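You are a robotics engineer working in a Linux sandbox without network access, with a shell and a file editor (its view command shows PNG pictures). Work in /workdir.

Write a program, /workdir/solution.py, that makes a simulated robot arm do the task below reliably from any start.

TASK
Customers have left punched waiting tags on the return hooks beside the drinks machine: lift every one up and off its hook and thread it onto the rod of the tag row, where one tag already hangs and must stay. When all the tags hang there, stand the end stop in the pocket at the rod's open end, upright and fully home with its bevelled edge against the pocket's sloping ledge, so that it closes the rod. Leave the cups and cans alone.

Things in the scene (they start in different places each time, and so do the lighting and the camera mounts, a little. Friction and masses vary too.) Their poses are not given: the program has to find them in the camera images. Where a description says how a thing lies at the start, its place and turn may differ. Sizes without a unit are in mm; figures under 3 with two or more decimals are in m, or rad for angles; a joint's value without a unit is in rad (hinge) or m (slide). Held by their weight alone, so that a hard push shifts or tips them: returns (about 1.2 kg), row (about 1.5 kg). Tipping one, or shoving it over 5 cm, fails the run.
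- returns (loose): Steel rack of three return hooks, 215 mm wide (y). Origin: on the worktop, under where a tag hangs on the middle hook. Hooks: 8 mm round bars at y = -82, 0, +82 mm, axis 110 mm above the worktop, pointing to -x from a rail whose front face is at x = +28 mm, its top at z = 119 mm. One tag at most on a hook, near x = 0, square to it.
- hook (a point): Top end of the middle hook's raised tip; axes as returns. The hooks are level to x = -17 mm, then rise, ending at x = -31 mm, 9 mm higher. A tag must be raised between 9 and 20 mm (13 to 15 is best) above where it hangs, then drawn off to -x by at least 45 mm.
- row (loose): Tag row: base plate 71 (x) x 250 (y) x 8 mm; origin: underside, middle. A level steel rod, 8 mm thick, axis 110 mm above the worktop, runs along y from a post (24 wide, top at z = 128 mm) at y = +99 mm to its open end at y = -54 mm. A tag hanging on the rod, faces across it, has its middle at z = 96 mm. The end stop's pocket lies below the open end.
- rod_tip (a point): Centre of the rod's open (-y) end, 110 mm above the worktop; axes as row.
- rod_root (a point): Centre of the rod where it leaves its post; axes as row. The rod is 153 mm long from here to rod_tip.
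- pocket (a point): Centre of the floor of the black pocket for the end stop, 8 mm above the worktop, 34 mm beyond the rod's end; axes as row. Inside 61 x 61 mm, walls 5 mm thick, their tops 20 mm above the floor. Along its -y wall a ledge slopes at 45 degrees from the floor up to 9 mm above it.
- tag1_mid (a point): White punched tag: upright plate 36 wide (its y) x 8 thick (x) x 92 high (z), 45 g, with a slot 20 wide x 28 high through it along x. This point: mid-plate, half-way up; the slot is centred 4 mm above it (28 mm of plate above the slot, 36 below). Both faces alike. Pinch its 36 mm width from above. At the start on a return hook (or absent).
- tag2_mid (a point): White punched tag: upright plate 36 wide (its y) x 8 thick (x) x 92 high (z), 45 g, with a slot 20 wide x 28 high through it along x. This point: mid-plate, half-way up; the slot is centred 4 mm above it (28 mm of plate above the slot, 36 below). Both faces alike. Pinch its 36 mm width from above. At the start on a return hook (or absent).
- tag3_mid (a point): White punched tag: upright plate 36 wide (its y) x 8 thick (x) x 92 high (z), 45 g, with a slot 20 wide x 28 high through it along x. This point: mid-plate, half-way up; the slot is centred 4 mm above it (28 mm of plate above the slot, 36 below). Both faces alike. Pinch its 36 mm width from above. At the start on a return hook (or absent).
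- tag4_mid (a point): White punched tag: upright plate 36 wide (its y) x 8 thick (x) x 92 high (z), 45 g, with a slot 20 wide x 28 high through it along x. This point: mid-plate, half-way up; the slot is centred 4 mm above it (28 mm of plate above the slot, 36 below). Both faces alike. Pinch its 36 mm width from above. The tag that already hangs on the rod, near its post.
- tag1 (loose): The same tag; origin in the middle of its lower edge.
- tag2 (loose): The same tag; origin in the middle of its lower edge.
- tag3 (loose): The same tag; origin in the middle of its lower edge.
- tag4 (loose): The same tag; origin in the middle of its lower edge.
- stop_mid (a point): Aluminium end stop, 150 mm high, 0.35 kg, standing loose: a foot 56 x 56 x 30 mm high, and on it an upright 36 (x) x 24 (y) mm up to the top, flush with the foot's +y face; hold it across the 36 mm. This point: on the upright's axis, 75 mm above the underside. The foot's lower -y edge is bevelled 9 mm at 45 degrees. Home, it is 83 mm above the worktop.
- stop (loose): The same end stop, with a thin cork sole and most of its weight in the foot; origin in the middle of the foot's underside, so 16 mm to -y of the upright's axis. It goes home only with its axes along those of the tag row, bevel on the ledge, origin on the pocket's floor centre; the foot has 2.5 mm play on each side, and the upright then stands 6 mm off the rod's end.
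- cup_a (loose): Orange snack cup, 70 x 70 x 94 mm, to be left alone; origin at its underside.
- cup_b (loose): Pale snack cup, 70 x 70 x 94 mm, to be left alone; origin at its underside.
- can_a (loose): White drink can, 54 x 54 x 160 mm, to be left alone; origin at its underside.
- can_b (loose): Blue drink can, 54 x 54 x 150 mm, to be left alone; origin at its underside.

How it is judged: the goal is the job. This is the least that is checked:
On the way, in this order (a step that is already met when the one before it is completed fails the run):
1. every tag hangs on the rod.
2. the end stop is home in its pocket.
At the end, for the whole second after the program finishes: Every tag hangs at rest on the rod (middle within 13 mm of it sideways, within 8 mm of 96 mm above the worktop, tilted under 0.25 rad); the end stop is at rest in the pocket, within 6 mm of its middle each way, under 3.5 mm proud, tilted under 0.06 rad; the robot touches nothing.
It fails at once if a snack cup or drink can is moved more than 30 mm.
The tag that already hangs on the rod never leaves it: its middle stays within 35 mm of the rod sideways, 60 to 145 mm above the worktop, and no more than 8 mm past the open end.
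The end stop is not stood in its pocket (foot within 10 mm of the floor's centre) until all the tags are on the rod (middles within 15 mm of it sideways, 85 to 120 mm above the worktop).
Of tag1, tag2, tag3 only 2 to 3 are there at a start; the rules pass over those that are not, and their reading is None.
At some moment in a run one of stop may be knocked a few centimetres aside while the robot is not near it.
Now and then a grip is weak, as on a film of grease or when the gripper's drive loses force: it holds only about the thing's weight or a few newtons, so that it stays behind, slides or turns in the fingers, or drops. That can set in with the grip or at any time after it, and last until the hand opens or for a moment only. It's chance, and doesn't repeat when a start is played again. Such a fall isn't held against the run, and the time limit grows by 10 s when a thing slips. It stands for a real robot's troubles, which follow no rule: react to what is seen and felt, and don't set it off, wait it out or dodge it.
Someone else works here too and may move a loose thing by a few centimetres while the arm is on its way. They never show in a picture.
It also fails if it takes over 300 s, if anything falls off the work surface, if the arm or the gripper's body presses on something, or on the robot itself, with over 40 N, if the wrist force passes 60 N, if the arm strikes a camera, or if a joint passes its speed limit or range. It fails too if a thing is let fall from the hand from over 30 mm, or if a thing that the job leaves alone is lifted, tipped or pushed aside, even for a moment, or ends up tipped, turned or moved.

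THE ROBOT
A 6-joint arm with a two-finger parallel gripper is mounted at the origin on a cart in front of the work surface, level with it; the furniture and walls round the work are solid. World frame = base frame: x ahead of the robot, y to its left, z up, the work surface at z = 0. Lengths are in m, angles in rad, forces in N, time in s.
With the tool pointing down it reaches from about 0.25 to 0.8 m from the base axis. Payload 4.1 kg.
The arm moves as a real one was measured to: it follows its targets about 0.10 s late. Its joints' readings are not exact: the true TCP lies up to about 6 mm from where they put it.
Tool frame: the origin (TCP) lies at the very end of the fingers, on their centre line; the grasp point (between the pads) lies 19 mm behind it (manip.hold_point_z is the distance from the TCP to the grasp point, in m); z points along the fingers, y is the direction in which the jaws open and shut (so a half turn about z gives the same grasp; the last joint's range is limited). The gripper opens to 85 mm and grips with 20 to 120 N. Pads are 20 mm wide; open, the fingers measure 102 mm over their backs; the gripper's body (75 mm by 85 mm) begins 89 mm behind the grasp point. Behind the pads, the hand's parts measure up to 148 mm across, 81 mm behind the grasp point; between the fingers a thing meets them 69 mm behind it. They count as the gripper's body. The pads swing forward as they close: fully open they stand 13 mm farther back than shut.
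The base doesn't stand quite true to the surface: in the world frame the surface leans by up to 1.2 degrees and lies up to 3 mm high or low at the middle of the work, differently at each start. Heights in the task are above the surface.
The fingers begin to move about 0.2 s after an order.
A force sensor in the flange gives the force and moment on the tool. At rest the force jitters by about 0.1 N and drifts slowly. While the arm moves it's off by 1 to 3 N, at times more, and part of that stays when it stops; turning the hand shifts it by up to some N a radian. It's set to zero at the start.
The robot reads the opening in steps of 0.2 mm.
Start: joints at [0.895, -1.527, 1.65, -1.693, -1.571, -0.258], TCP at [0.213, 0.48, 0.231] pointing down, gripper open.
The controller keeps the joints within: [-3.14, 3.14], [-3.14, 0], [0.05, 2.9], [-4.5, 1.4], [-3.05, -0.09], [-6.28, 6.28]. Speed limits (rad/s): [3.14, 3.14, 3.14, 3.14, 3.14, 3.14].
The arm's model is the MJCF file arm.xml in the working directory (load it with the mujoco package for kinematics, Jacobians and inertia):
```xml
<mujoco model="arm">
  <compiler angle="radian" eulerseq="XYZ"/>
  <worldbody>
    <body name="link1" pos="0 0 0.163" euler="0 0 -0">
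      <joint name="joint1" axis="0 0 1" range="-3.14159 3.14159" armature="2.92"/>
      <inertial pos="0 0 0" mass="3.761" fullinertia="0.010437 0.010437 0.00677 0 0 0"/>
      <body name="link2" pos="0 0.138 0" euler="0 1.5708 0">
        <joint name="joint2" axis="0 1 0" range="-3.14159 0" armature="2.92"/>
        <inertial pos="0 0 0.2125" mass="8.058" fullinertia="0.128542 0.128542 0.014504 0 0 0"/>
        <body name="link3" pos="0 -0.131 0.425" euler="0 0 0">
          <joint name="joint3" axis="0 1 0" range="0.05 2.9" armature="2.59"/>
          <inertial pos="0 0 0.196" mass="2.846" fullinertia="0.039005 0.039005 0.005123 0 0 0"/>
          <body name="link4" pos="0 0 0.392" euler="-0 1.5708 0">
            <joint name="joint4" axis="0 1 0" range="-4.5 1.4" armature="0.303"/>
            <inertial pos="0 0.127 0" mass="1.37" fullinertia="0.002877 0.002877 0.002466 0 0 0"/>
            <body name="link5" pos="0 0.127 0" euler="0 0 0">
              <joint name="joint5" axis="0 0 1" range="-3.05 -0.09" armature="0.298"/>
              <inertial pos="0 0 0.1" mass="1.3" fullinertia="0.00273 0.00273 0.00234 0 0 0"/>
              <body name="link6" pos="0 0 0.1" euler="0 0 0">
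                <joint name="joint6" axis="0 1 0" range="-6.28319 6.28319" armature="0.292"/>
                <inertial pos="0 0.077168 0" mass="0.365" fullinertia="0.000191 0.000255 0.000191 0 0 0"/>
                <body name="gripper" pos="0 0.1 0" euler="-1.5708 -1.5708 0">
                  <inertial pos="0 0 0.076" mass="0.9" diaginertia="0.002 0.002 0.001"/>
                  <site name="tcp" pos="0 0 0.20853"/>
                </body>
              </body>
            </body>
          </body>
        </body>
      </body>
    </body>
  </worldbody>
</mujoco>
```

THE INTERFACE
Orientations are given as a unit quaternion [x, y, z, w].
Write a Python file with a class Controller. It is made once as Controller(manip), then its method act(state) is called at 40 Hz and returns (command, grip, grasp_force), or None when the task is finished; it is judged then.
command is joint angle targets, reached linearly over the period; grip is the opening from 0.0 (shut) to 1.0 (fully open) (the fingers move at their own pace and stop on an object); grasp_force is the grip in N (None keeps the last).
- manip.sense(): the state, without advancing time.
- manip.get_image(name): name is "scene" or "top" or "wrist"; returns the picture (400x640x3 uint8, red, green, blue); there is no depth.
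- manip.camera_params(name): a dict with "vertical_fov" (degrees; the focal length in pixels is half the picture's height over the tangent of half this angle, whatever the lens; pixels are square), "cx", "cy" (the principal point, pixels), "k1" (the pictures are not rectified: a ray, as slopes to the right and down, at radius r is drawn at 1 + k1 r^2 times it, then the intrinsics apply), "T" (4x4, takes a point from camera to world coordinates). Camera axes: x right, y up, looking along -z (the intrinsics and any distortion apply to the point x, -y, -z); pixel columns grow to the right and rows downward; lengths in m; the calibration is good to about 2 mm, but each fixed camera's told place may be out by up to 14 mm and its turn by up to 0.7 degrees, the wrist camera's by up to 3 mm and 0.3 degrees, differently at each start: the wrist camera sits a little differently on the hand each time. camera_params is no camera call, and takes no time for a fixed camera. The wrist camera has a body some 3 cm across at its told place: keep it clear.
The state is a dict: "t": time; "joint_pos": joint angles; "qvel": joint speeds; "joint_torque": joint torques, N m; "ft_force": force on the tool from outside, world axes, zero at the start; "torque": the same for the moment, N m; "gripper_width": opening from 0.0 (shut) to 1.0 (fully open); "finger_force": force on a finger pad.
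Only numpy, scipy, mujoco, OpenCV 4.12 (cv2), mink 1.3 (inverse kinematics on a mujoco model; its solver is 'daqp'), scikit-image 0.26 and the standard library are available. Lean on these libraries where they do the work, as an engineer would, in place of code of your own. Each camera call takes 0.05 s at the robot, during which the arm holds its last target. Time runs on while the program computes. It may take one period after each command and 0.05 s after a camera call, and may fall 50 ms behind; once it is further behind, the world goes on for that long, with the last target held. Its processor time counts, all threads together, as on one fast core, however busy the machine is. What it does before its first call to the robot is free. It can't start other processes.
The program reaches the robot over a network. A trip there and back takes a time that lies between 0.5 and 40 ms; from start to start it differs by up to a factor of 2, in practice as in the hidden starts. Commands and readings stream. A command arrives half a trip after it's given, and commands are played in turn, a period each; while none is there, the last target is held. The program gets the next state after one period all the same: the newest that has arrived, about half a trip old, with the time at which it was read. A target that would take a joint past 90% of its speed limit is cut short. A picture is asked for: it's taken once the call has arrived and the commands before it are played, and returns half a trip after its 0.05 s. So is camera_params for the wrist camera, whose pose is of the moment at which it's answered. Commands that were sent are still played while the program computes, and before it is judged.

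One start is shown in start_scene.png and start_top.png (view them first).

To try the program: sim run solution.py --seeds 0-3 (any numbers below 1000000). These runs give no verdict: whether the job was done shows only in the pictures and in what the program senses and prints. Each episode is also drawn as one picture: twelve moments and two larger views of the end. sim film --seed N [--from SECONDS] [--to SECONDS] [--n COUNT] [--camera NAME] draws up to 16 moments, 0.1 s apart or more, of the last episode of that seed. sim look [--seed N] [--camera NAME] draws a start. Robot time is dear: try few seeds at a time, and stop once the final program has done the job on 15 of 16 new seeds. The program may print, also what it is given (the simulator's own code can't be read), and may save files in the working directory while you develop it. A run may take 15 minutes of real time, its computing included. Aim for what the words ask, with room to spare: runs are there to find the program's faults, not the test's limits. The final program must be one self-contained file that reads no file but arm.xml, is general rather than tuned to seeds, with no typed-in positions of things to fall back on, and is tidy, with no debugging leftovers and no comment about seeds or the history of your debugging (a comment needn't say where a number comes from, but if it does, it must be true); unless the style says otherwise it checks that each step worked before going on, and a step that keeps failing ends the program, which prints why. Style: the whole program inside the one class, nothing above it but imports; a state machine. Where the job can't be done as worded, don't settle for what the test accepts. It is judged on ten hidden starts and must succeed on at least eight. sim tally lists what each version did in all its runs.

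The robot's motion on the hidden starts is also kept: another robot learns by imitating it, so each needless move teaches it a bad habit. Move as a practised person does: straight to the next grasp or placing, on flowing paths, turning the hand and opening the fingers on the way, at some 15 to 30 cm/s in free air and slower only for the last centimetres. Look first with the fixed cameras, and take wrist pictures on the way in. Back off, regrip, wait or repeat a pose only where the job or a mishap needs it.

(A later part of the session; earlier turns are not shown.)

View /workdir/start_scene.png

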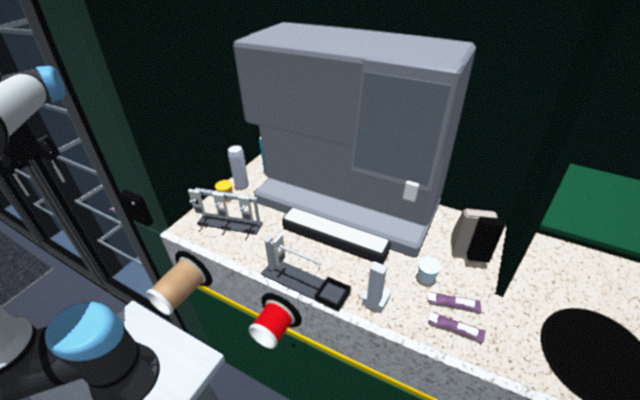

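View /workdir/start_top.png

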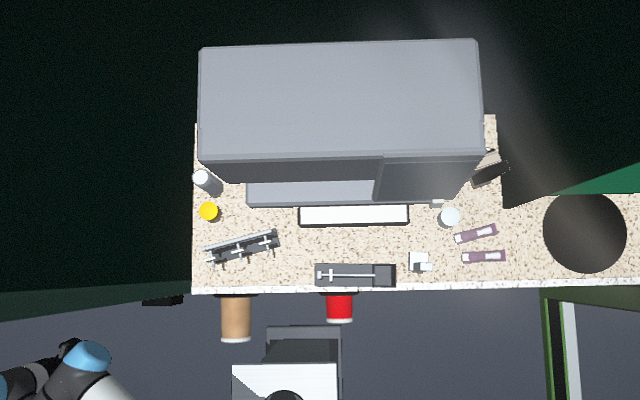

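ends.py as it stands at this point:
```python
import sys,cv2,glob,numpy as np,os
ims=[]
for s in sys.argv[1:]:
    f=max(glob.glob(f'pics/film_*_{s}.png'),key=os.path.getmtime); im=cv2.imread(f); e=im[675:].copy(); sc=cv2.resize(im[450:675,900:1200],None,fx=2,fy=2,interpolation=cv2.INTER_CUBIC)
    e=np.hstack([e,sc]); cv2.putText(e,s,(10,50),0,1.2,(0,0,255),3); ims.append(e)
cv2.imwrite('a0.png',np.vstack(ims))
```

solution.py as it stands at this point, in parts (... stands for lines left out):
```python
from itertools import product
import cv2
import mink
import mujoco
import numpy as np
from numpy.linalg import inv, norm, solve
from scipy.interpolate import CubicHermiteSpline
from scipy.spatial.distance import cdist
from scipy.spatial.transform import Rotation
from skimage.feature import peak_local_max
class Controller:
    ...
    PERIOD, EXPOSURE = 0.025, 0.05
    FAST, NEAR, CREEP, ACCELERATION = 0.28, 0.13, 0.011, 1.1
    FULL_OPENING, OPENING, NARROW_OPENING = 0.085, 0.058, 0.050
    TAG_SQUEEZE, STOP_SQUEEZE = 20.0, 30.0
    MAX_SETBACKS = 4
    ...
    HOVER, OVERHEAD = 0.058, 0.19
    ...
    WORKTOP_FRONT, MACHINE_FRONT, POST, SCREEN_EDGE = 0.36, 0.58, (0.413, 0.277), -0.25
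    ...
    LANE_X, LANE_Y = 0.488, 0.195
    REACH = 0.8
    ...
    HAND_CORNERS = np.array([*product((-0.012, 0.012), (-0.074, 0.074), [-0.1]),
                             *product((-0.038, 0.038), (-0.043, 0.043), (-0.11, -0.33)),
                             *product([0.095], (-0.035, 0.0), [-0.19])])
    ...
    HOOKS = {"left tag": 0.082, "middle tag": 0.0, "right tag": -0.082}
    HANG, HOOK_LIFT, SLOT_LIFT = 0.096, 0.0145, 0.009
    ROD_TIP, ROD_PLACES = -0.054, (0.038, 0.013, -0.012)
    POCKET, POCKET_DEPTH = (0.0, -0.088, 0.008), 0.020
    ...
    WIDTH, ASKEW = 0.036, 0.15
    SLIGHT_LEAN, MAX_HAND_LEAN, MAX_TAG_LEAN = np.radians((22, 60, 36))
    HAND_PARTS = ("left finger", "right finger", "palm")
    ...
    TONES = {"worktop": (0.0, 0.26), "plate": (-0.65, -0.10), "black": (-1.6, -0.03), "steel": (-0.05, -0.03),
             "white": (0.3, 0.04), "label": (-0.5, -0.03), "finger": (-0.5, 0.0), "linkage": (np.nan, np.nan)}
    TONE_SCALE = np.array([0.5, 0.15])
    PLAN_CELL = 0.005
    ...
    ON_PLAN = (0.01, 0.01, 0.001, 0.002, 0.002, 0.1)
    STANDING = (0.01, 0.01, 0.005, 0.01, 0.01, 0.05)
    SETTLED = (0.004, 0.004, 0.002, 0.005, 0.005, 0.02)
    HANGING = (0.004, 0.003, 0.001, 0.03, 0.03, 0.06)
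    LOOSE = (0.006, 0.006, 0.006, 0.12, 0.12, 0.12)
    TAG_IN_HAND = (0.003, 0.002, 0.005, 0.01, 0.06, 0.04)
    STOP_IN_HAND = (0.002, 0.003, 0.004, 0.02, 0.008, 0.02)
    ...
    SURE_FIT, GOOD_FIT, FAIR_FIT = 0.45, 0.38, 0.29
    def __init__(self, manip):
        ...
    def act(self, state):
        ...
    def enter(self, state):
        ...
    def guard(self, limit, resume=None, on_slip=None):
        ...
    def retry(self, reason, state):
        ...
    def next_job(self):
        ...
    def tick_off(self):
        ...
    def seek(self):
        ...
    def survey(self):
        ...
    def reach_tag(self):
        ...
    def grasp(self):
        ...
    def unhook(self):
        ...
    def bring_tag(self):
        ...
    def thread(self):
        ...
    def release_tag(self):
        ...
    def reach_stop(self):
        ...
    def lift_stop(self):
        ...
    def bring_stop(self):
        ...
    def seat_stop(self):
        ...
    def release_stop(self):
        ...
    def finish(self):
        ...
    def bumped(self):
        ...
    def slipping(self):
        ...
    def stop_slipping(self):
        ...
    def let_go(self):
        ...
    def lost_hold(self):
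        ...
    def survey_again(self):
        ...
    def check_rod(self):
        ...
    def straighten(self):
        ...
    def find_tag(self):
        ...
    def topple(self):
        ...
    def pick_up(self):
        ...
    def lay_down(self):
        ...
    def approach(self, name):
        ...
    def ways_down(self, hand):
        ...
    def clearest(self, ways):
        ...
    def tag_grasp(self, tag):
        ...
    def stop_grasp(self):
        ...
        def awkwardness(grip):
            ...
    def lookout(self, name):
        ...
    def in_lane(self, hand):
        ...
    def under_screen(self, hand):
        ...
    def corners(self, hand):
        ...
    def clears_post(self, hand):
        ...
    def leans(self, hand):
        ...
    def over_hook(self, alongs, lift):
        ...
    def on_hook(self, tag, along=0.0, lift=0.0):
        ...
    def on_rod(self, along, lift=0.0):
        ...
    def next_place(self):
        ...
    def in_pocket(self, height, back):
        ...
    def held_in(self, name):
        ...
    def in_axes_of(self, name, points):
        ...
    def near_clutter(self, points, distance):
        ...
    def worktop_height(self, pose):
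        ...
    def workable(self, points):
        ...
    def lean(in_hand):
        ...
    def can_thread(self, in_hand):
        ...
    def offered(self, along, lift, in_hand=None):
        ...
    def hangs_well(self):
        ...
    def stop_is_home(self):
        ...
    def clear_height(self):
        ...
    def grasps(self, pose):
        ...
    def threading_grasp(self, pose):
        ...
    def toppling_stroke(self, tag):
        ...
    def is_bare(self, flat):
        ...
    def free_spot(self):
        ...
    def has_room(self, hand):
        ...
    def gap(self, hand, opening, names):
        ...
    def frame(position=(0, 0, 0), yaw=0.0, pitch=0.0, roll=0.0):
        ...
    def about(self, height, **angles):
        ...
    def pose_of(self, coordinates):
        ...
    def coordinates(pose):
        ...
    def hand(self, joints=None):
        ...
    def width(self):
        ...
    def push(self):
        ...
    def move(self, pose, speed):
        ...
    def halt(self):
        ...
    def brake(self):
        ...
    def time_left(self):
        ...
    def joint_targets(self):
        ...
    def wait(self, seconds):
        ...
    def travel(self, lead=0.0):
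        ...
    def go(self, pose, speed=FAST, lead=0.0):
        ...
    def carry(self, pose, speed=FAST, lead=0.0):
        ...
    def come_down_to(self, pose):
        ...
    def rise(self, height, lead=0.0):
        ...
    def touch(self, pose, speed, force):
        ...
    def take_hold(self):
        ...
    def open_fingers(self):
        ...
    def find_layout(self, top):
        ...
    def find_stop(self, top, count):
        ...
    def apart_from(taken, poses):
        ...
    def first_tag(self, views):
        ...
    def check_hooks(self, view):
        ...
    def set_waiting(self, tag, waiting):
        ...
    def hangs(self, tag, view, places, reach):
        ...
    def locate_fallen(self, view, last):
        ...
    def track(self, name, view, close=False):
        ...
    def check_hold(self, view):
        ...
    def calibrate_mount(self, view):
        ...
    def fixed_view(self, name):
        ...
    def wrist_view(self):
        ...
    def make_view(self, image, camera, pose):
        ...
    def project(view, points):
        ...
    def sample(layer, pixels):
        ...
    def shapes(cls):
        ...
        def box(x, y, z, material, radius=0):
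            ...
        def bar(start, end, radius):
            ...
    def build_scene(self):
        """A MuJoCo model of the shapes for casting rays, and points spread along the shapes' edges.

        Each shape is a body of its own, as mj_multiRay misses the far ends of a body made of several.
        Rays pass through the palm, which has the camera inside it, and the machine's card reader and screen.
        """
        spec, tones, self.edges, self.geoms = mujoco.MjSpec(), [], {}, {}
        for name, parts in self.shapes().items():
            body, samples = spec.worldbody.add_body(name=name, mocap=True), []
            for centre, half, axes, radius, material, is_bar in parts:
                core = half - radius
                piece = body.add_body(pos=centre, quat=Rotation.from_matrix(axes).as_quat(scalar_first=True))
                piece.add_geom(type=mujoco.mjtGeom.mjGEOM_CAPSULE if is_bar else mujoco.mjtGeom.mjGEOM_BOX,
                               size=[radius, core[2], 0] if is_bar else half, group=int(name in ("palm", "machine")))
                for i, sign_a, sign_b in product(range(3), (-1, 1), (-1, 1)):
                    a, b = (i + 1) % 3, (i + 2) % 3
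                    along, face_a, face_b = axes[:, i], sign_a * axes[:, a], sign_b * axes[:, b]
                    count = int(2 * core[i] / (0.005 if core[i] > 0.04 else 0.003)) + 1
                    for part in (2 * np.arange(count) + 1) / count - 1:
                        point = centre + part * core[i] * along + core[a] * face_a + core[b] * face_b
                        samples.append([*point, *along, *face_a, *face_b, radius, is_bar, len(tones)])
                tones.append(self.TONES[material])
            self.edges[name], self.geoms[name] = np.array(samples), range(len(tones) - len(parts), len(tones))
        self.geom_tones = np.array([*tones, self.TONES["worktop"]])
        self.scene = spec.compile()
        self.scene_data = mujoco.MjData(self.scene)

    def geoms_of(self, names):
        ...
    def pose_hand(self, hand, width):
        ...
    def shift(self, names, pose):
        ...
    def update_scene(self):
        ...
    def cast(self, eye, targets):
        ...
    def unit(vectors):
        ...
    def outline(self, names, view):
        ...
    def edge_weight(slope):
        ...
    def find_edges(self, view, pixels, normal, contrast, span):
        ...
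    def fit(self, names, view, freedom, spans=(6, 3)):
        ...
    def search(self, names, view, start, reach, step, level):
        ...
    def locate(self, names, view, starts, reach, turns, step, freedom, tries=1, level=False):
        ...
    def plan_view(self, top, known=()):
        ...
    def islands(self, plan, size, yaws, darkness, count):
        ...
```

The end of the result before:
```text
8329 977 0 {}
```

```bash
cd /workdir && python3 - <<'E'
import ast,re
s=open('solution.py').read(); t=ast.parse(s); cls=t.body[-1]
names=[n.name for n in cls.body if isinstance(n,ast.FunctionDef)]+[x.id for n in cls.body if isinstance(n,ast.Assign) for tg in n.targets for x in ast.walk(tg) if isinstance(x,ast.Name)]
print('unused',[n for n in names if len(re.findall(r'\b'+n+r'\b',s))<2])
attrs=set(re.findall(r'self\.(\w+)',s)); stored={x.attr for x in ast.walk(cls) if isinstance(x,ast.Attribute) and isinstance(x.ctx,ast.Store)}
print('undefined',attrs-set(names)-stored)
for f in ast.walk(cls):
    if isinstance(f,ast.FunctionDef):
        st={x.id for x in ast.walk(f) if isinstance(x,ast.Name) and isinstance(x.ctx,ast.Store)}|{a.arg for a in f.args.args}; ld={x.id for x in ast.walk(f) if isinstance(x,ast.Name) and isinstance(x.ctx,ast.Load)}
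        if st-ld-{'_'}: print(f.name,st-ld)
print(len(s.splitlines()), max(map(len,s.splitlines())), re.findall(r'(?i)seed|debug|todo',s))
E
sed -n 28,48p solution.py; sed -n '/def grasp(self)/,/def unhook/p;/def lift_stop/,/def seat_stop/p;/def approach/,/def over_hook/p' solution.py; sed -n '/def shapes/,+3p' solution.py
```

```text
unused ['__init__']
undefined set()
1326 120 []
    TAG_SQUEEZE, STOP_SQUEEZE = 20.0, 30.0
    MAX_SETBACKS = 4

    # The fingertips wait HOVER above a grasp, and pass over everything at OVERHEAD above the worktop.
    HOVER, OVERHEAD = 0.058, 0.19

    # The furniture, with some margin: the worktop's x from its front edge to the machine, the x and y of the post
    # at its front left corner, and the y from which the machine's screen and card reader jut out over it.
    WORKTOP_FRONT, MACHINE_FRONT, POST, SCREEN_EDGE = 0.36, 0.58, (0.413, 0.277), -0.25

    # With the fingertips within LANE_X the whole hand passes the card reader, and within LANE_Y the post.
    LANE_X, LANE_Y = 0.488, 0.195
    REACH = 0.8

    # The hand's outermost corners in its own axes: knuckles, body and camera.
    HAND_CORNERS = np.array([*product((-0.012, 0.012), (-0.074, 0.074), [-0.1]),
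                             *product((-0.038, 0.038), (-0.043, 0.043), (-0.11, -0.33)),
                             *product([0.095], (-0.035, 0.0), [-0.19])])

    # Lengths in the rack's and the row's own axes. A tag's middle hangs at HANG; it is raised by HOOK_LIFT
    # to leave its hook and by SLOT_LIFT to slide along the rod.
    def grasp(self):
        """Line up with the tag or the stop, come down round it and close."""
        name = self.subject
        then = self.lift_stop if name == "stop" else self.unhook if name in self.riders["returns"] else self.straighten
        (hover, *way), self.poses[name] = self.approach(name)
        self.guard(10.0, self.let_go)
        self.touched.add(name)
        if self.leans(hover):
            yield from self.go(self.in_lane(hover), lead=0.15)
        yield from self.go(hover, lead=0.2)
        for pose in way:
            yield from self.go(pose, self.NEAR, lead=0.12)
        return then if (yield from self.take_hold()) else self.retry("the fingers did not close on it", self.let_go)

    def unhook(self):
    def lift_stop(self):
        """Lift the stop off the worktop and see that it came along."""
        standing, grasped = self.poses["stop"], self.in_hand
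        lift = 0.015 if self.under_screen(self.pose_of(self.goal)) else 0.030
        self.guard(25.0, self.let_go)
        yield from self.carry(standing @ self.frame((0, 0, lift)), 0.2)
        seen = self.check_hold(self.wrist_view())
        if seen and self.firm and norm((self.in_hand - grasped)[:3, 3]) < 0.4 * lift:
            return self.bring_stop
        yield from self.carry(standing @ self.frame((0, 0, 0.004)), self.NEAR if seen else 2 * self.CREEP)
        return self.retry("it slipped as it was lifted", self.let_go)

    def bring_stop(self):
        """Carry the stop, as high as the things on the way ask, to just over the pocket."""
        self.guard(12.0, self.bring_stop, self.stop_slipping)
        if self.under_screen(self.pose_of(self.goal)):
            yield from self.go(self.in_lane(self.pose_of(self.goal)), lead=0.2)
        height = self.clear_height()
        yield from self.rise(height + self.in_hand[2, 3], lead=0.4)
        if height > 0.1:
            yield from self.carry(self.in_pocket(height, 0.004), lead=0.25)
        yield from self.carry(self.in_pocket(self.POCKET_DEPTH + 0.018, 0.002))
        return self.seat_stop

    def seat_stop(self):
    def approach(self, name):
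        """The hand's poses from above a thing to its grasp across the 36 mm, and the thing's once it is pinched.

        At a stop that stands close to the machine the hand leans, though no more than it must.
        """
        if name == "stop":
            upright = self.stop_grasp()
            hands = [upright @ self.about(-0.015, pitch=lean) for lean in np.radians((0, 10, -10, 20, -20, 30, -30))]
            return self.clearest(way for hand in hands for way in self.ways_down(hand)), self.poses[name]
        hand, pinched = self.tag_grasp(name)
        return [hand @ self.frame((0, 0, -self.HOVER)), hand], pinched

    def ways_down(self, hand):
        """The ways to a pose astride the stop: straight down, or down in the lane and then level from either side."""
        yield [self.frame((0, 0, self.HOVER)) @ hand, hand]
        for aside in (0.04, -0.04) if self.under_screen(hand) else ():
            beside = self.frame((*aside * self.unit(hand[:2, 0]), 0)) @ hand
            yield [self.frame((0, 0, self.HOVER)) @ self.in_lane(beside), self.in_lane(beside), beside, hand]

    def clearest(self, ways):
        """The first of the ways on which the open hand keeps clear of the machine and the stop, or else the widest."""
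        self.poses["machine"], tried = self.frame((0, 0, self.poses["stop"][2, 3])), []
        for way in ways:
            poses = [start + part * (end - start) for start, end in zip(way, way[1:]) for part in np.linspace(0, 1, 5)]
            tried.append((min(self.gap(pose, self.OPENING, ("machine", "stop")) for pose in poses), way))
            if tried[-1][0] > 0.004:
                break
        return max(tried, key=lambda attempt: attempt[0])[1]

    def tag_grasp(self, tag):
        """The grasp on a hanging tag, camera towards the hook's tip or the rod's post.

        The hand tilts with a tag that hangs askew, which would otherwise wedge between the fingers,
        and leans away from the corner post if it must, swinging the tag a little on its hook.
        """
        hanging = self.on_hook(tag) if tag in self.riders["returns"] else self.on_rod(0)
        hanging[:3, 3] = self.poses[tag][:3, 3]
        swing = -np.arcsin(hanging[:3, 1] @ self.poses[tag][:3, 2])
        if abs(swing) > self.ASKEW / 2:
            hanging = hanging @ self.frame(roll=swing)
        for roll, pitch in np.radians([(0, 0), (4, 0), (0, 8), (8, 0), (4, 14), (8, 20)]):
            pinched = hanging @ self.about(0.014, roll=roll)
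            hand = pinched @ self.about(0.022, pitch=pitch) @ self.frame((0, 0, 0.004), np.pi, roll=np.pi)
            if self.clears_post(hand):
                break
        return hand, pinched

    def stop_grasp(self):
        """The hand upright on the stop, the way round that needs less turning and keeps the camera off the machine."""
        def awkwardness(grip):
            hand, placing = self.poses["stop"] @ grip, self.poses["row"] @ grip
            turns = np.diff([self.goal[3], self.coordinates(hand)[3], self.coordinates(placing)[3]])
            return abs(turns).sum() + 100 * max(self.corners(hand)[0, -2:].max() + 0.045 - self.MACHINE_FRONT, 0)

        grips = [self.frame((0, 0.016, 0.104), yaw, roll=np.pi) for yaw in (np.pi / 2, -np.pi / 2)]
        return self.poses["stop"] @ min(grips, key=awkwardness)

    def lookout(self, name):
        """Where the hand looks at a thing from on its way in: upright above it, and within the lane."""
        if name == "stop":
            return self.in_lane(self.stop_grasp() @ self.frame((0, 0, -self.HOVER)))
        hanging = self.on_hook(name) if name in self.riders["returns"] else self.on_rod(0)
        hanging[:3, 3] = self.poses[name][:3, 3]
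        return self.in_lane(hanging @ self.frame((0, 0, 0.004 + self.HOVER), np.pi, roll=np.pi))

    def in_lane(self, hand):
        """The nearest pose at which the hand, however it turns or rises, passes the post and the card reader."""
        back = self.LANE_X - hand[0, 3] if self.under_screen(hand) else 0
        return self.frame((back, min(self.LANE_Y - hand[1, 3], 0), 0)) @ hand

    def under_screen(self, hand):
        return hand[0, 3] > self.LANE_X + 0.001 and hand[1, 3] < self.SCREEN_EDGE

    def corners(self, hand):
        return (self.HAND_CORNERS @ hand[:3, :3].T + hand[:3, 3]).T

    def clears_post(self, hand):
        x, y, _ = self.corners(hand)
        return ((x > self.POST[0]) | (y < self.POST[1])).all()

    def leans(self, hand):
        """Whether the hand stands noticeably out of square with the worktop."""
        return -hand[:3, 2] @ self.poses["row"][:3, 2] < np.cos(0.05)

    def over_hook(self, alongs, lift):
    def shapes(cls):
        """Each thing as rounded boxes and bars, in mm; sizes not given with the task were measured in pictures."""
        def box(x, y, z, material, radius=0):
            low, high = np.sort([x, y, z]).T / 1000
```

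```bash
cd /workdir && python3 - <<'E'
s=open('solution.py').read()
a='''        """Each thing as rounded boxes and bars, in mm; sizes not given with the task were measured in pictures."""
'''
assert a in s
s=s.replace(a,'''        """Each thing as rounded boxes and bars, in mm; sizes not given with the task are estimates.

        The machine is only its card reader and its screen, with a margin.
        """
''')
s=s.replace("Rays pass through the palm, which has the camera inside it, and the machine's card reader and screen.","Rays pass through the palm, which has the camera inside it, and through the machine.")
open('solution.py','w').write(s)
E
cp solution.py v8.py; echo "--- v8" >> final.log; sim run solution.py --seeds 316-319 | tee -a final.log | grep -v drawn | cut -c1-220; python3 ends.py 316 317 318 319
```

View /workdir/a0.png

```text
seed 316: ran (31.36 s, 0.51 s of it while the program computed)
  peaks (forces smoothed over 0.04 s; joint_speed as a share of its limit): {'wrist_N': 13.51, 'joint_speed': 0.76}; upsets: ['stop was moved 19 mm at 22.9 s']
  printed:
    11.3 s, left tag: it bumped into something
    Done at 30.0 s: 2 tags threaded and the stop is home.
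seed 317: ran (30.39 s, 0.55 s of it while the program computed)
  peaks (forces smoothed over 0.04 s; joint_speed as a share of its limit): {'wrist_N': 17.59, 'joint_speed': 0.8}; upsets: ['stop was moved 32 mm at 11.6 s']
  printed:
    Done at 29.1 s: 2 tags threaded and the stop is home.
seed 318: ran (36.72 s, 0.55 s of it while the program computed)
  peaks (forces smoothed over 0.04 s; joint_speed as a share of its limit): {'wrist_N': 14.52, 'joint_speed': 0.8}
  printed:
    Done at 35.4 s: 3 tags threaded and the stop is home.
seed 319: ran (43.93 s, 1.7 s of it while the program computed)
  peaks (forces smoothed over 0.04 s; joint_speed as a share of its limit): {'wrist_N': 17.2, 'joint_speed': 0.8}; upsets: ['stop was moved 15 mm at 12.8 s', 'stop knocked at 23.4 s']
  printed:
    30.3 s, stop: it has been moved
    33.3 s, stop: it slipped as it was lifted
    Done at 42.6 s: 3 tags threaded and the stop is home.
4 run
```

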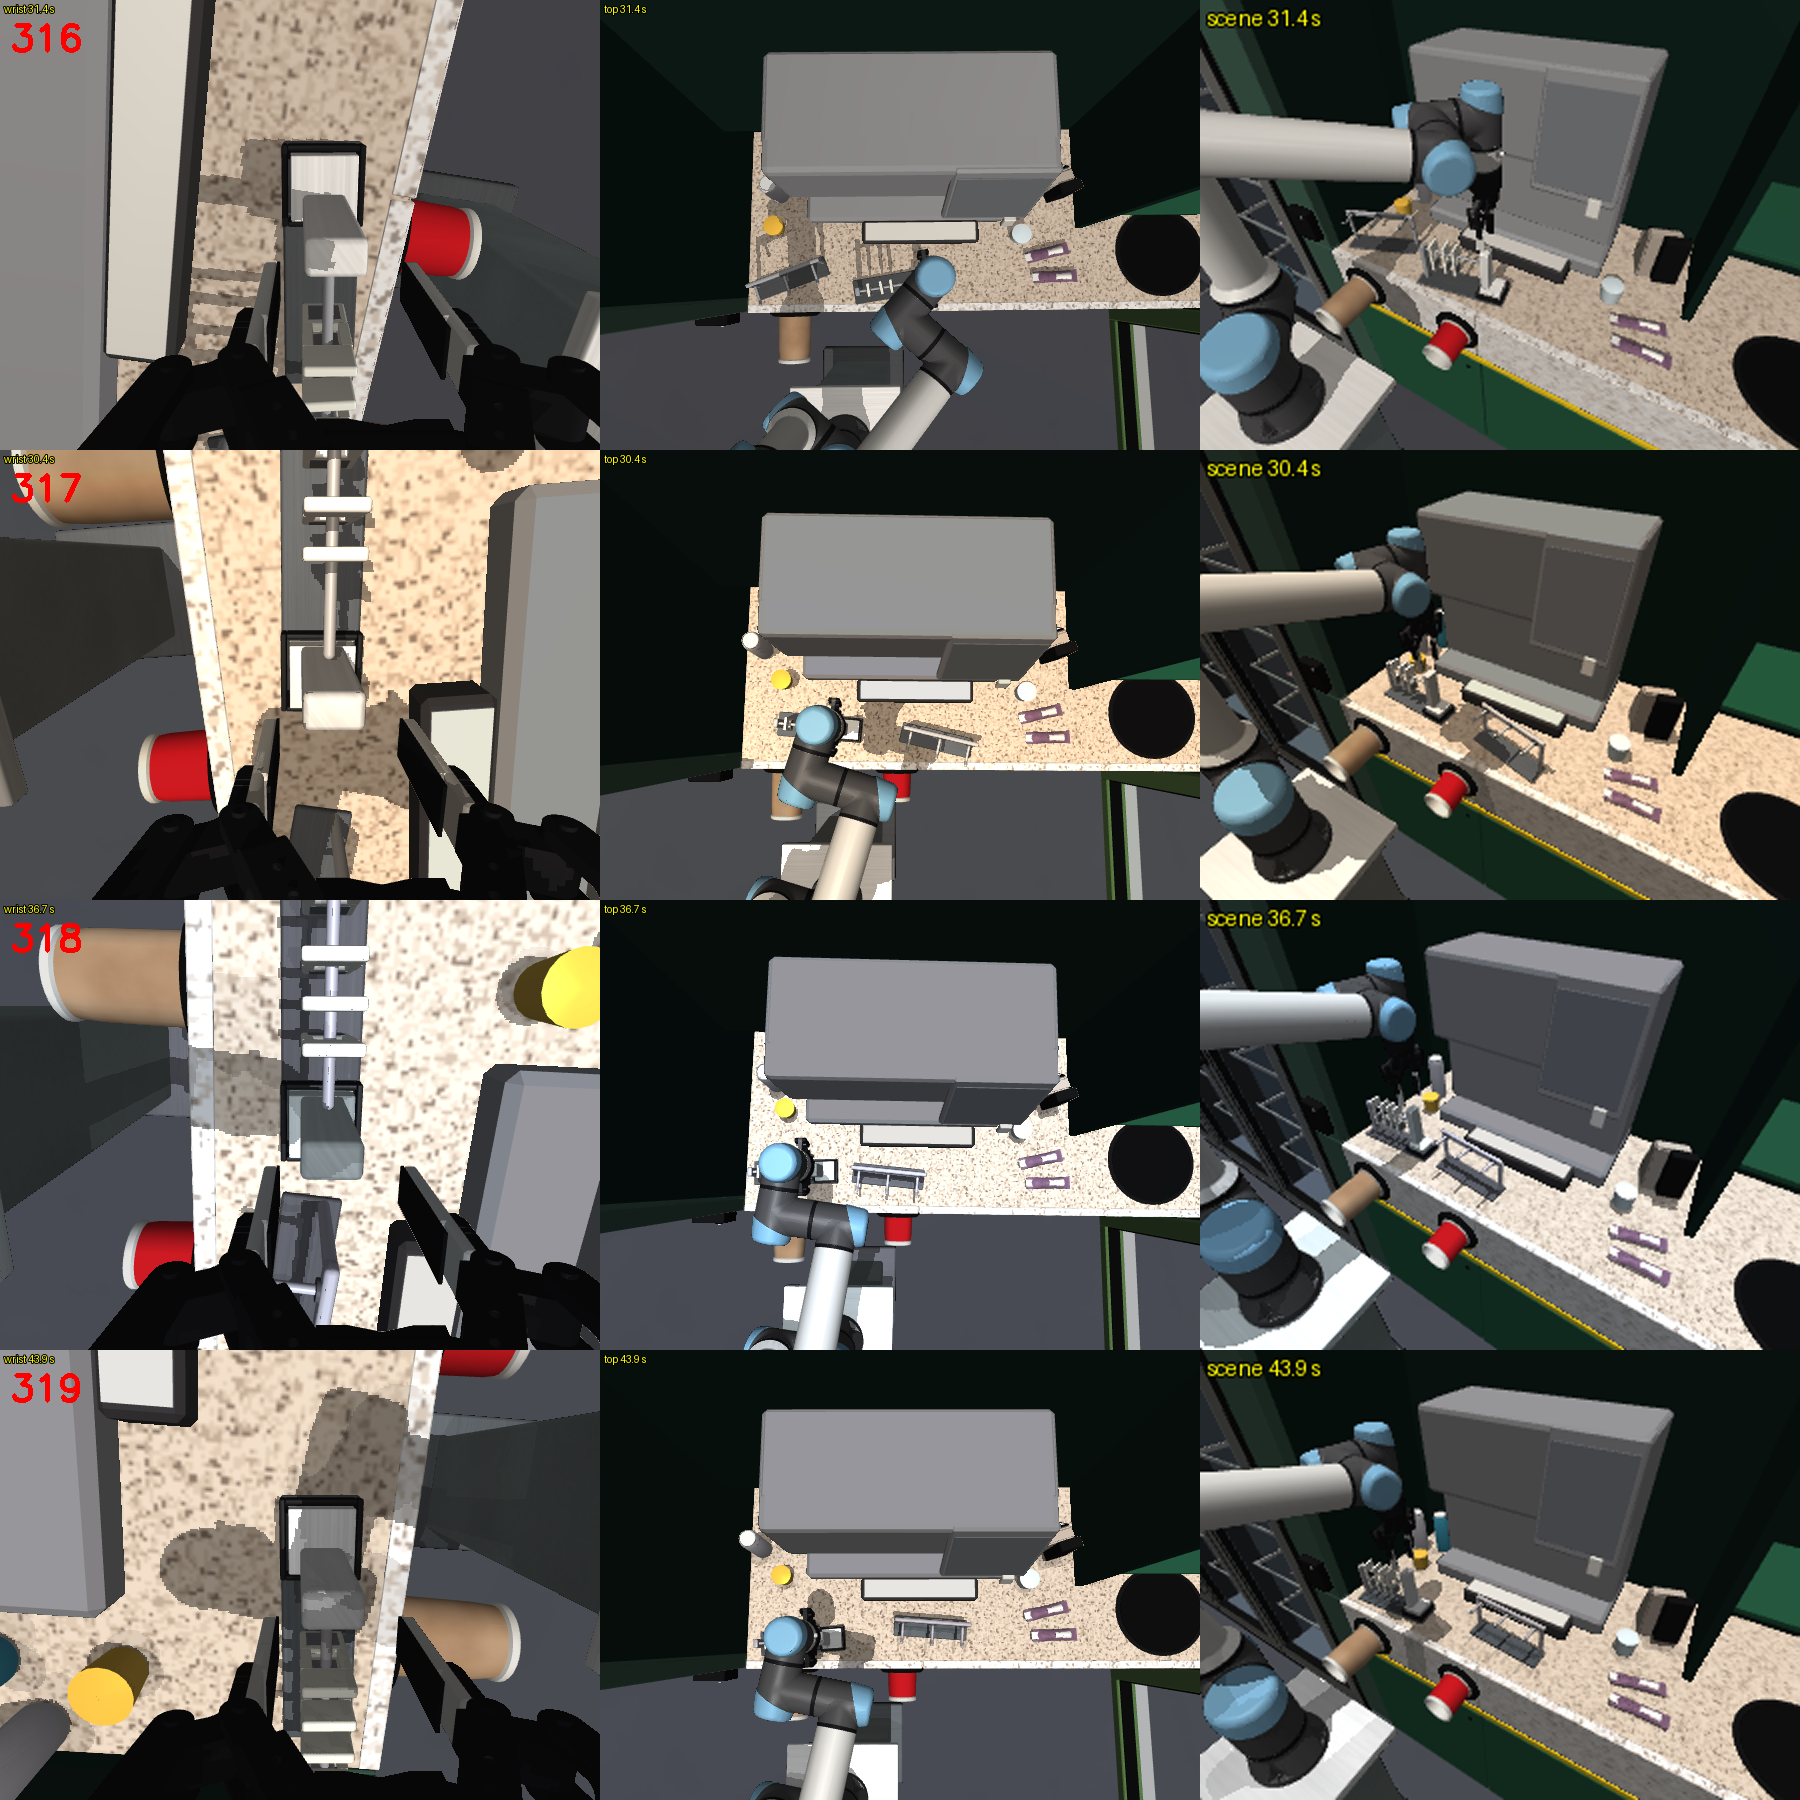

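```bash
cd /workdir && f=$(sim film --seed 316 --from 9.6 --to 12.6 --n 12 --camera wrist | sed 's/.*: //'); cp $f a1.png;  sim run solution.py --seeds 320-323 | tee -a final.log | grep -v drawn | cut -c1-220; python3 ends.py 320 321 322 323
```

View /workdir/a1.png

View /workdir/a0.png

```text
seed 320: ran (36.33 s, 1.14 s of it while the program computed)
  peaks (forces smoothed over 0.04 s; joint_speed as a share of its limit): {'wrist_N': 11.52, 'joint_speed': 0.81}
  printed:
    Done at 35.0 s: 3 tags threaded and the stop is home.
seed 321: ran (43.69 s, 4.22 s of it while the program computed)
  peaks (forces smoothed over 0.04 s; joint_speed as a share of its limit): {'wrist_N': 13.99, 'joint_speed': 0.77}; upsets: ['stop knocked at 20.8 s']
  printed:
    22.0 s, stop: it is not in sight
    25.5 s, stop: it is not in sight
    27.5 s, stop: the row, the rack and the stop were not all found
    30.2 s, stop: it is not in sight
    Done at 42.4 s: 2 tags threaded and the stop is home.
seed 322: ran (39.13 s, 1.23 s of it while the program computed)
  peaks (forces smoothed over 0.04 s; joint_speed as a share of its limit): {'wrist_N': 13.28, 'joint_speed': 0.79}; upsets: ['stop knocked at 20.2 s']
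  printed:
    Done at 37.8 s: 3 tags threaded and the stop is home.
seed 323: ran (31.43 s, 0.53 s of it while the program computed)
  peaks (forces smoothed over 0.04 s; joint_speed as a share of its limit): {'wrist_N': 12.19, 'joint_speed': 0.76}
  printed:
    Done at 30.1 s: 2 tags threaded and the stop is home.
4 run
```

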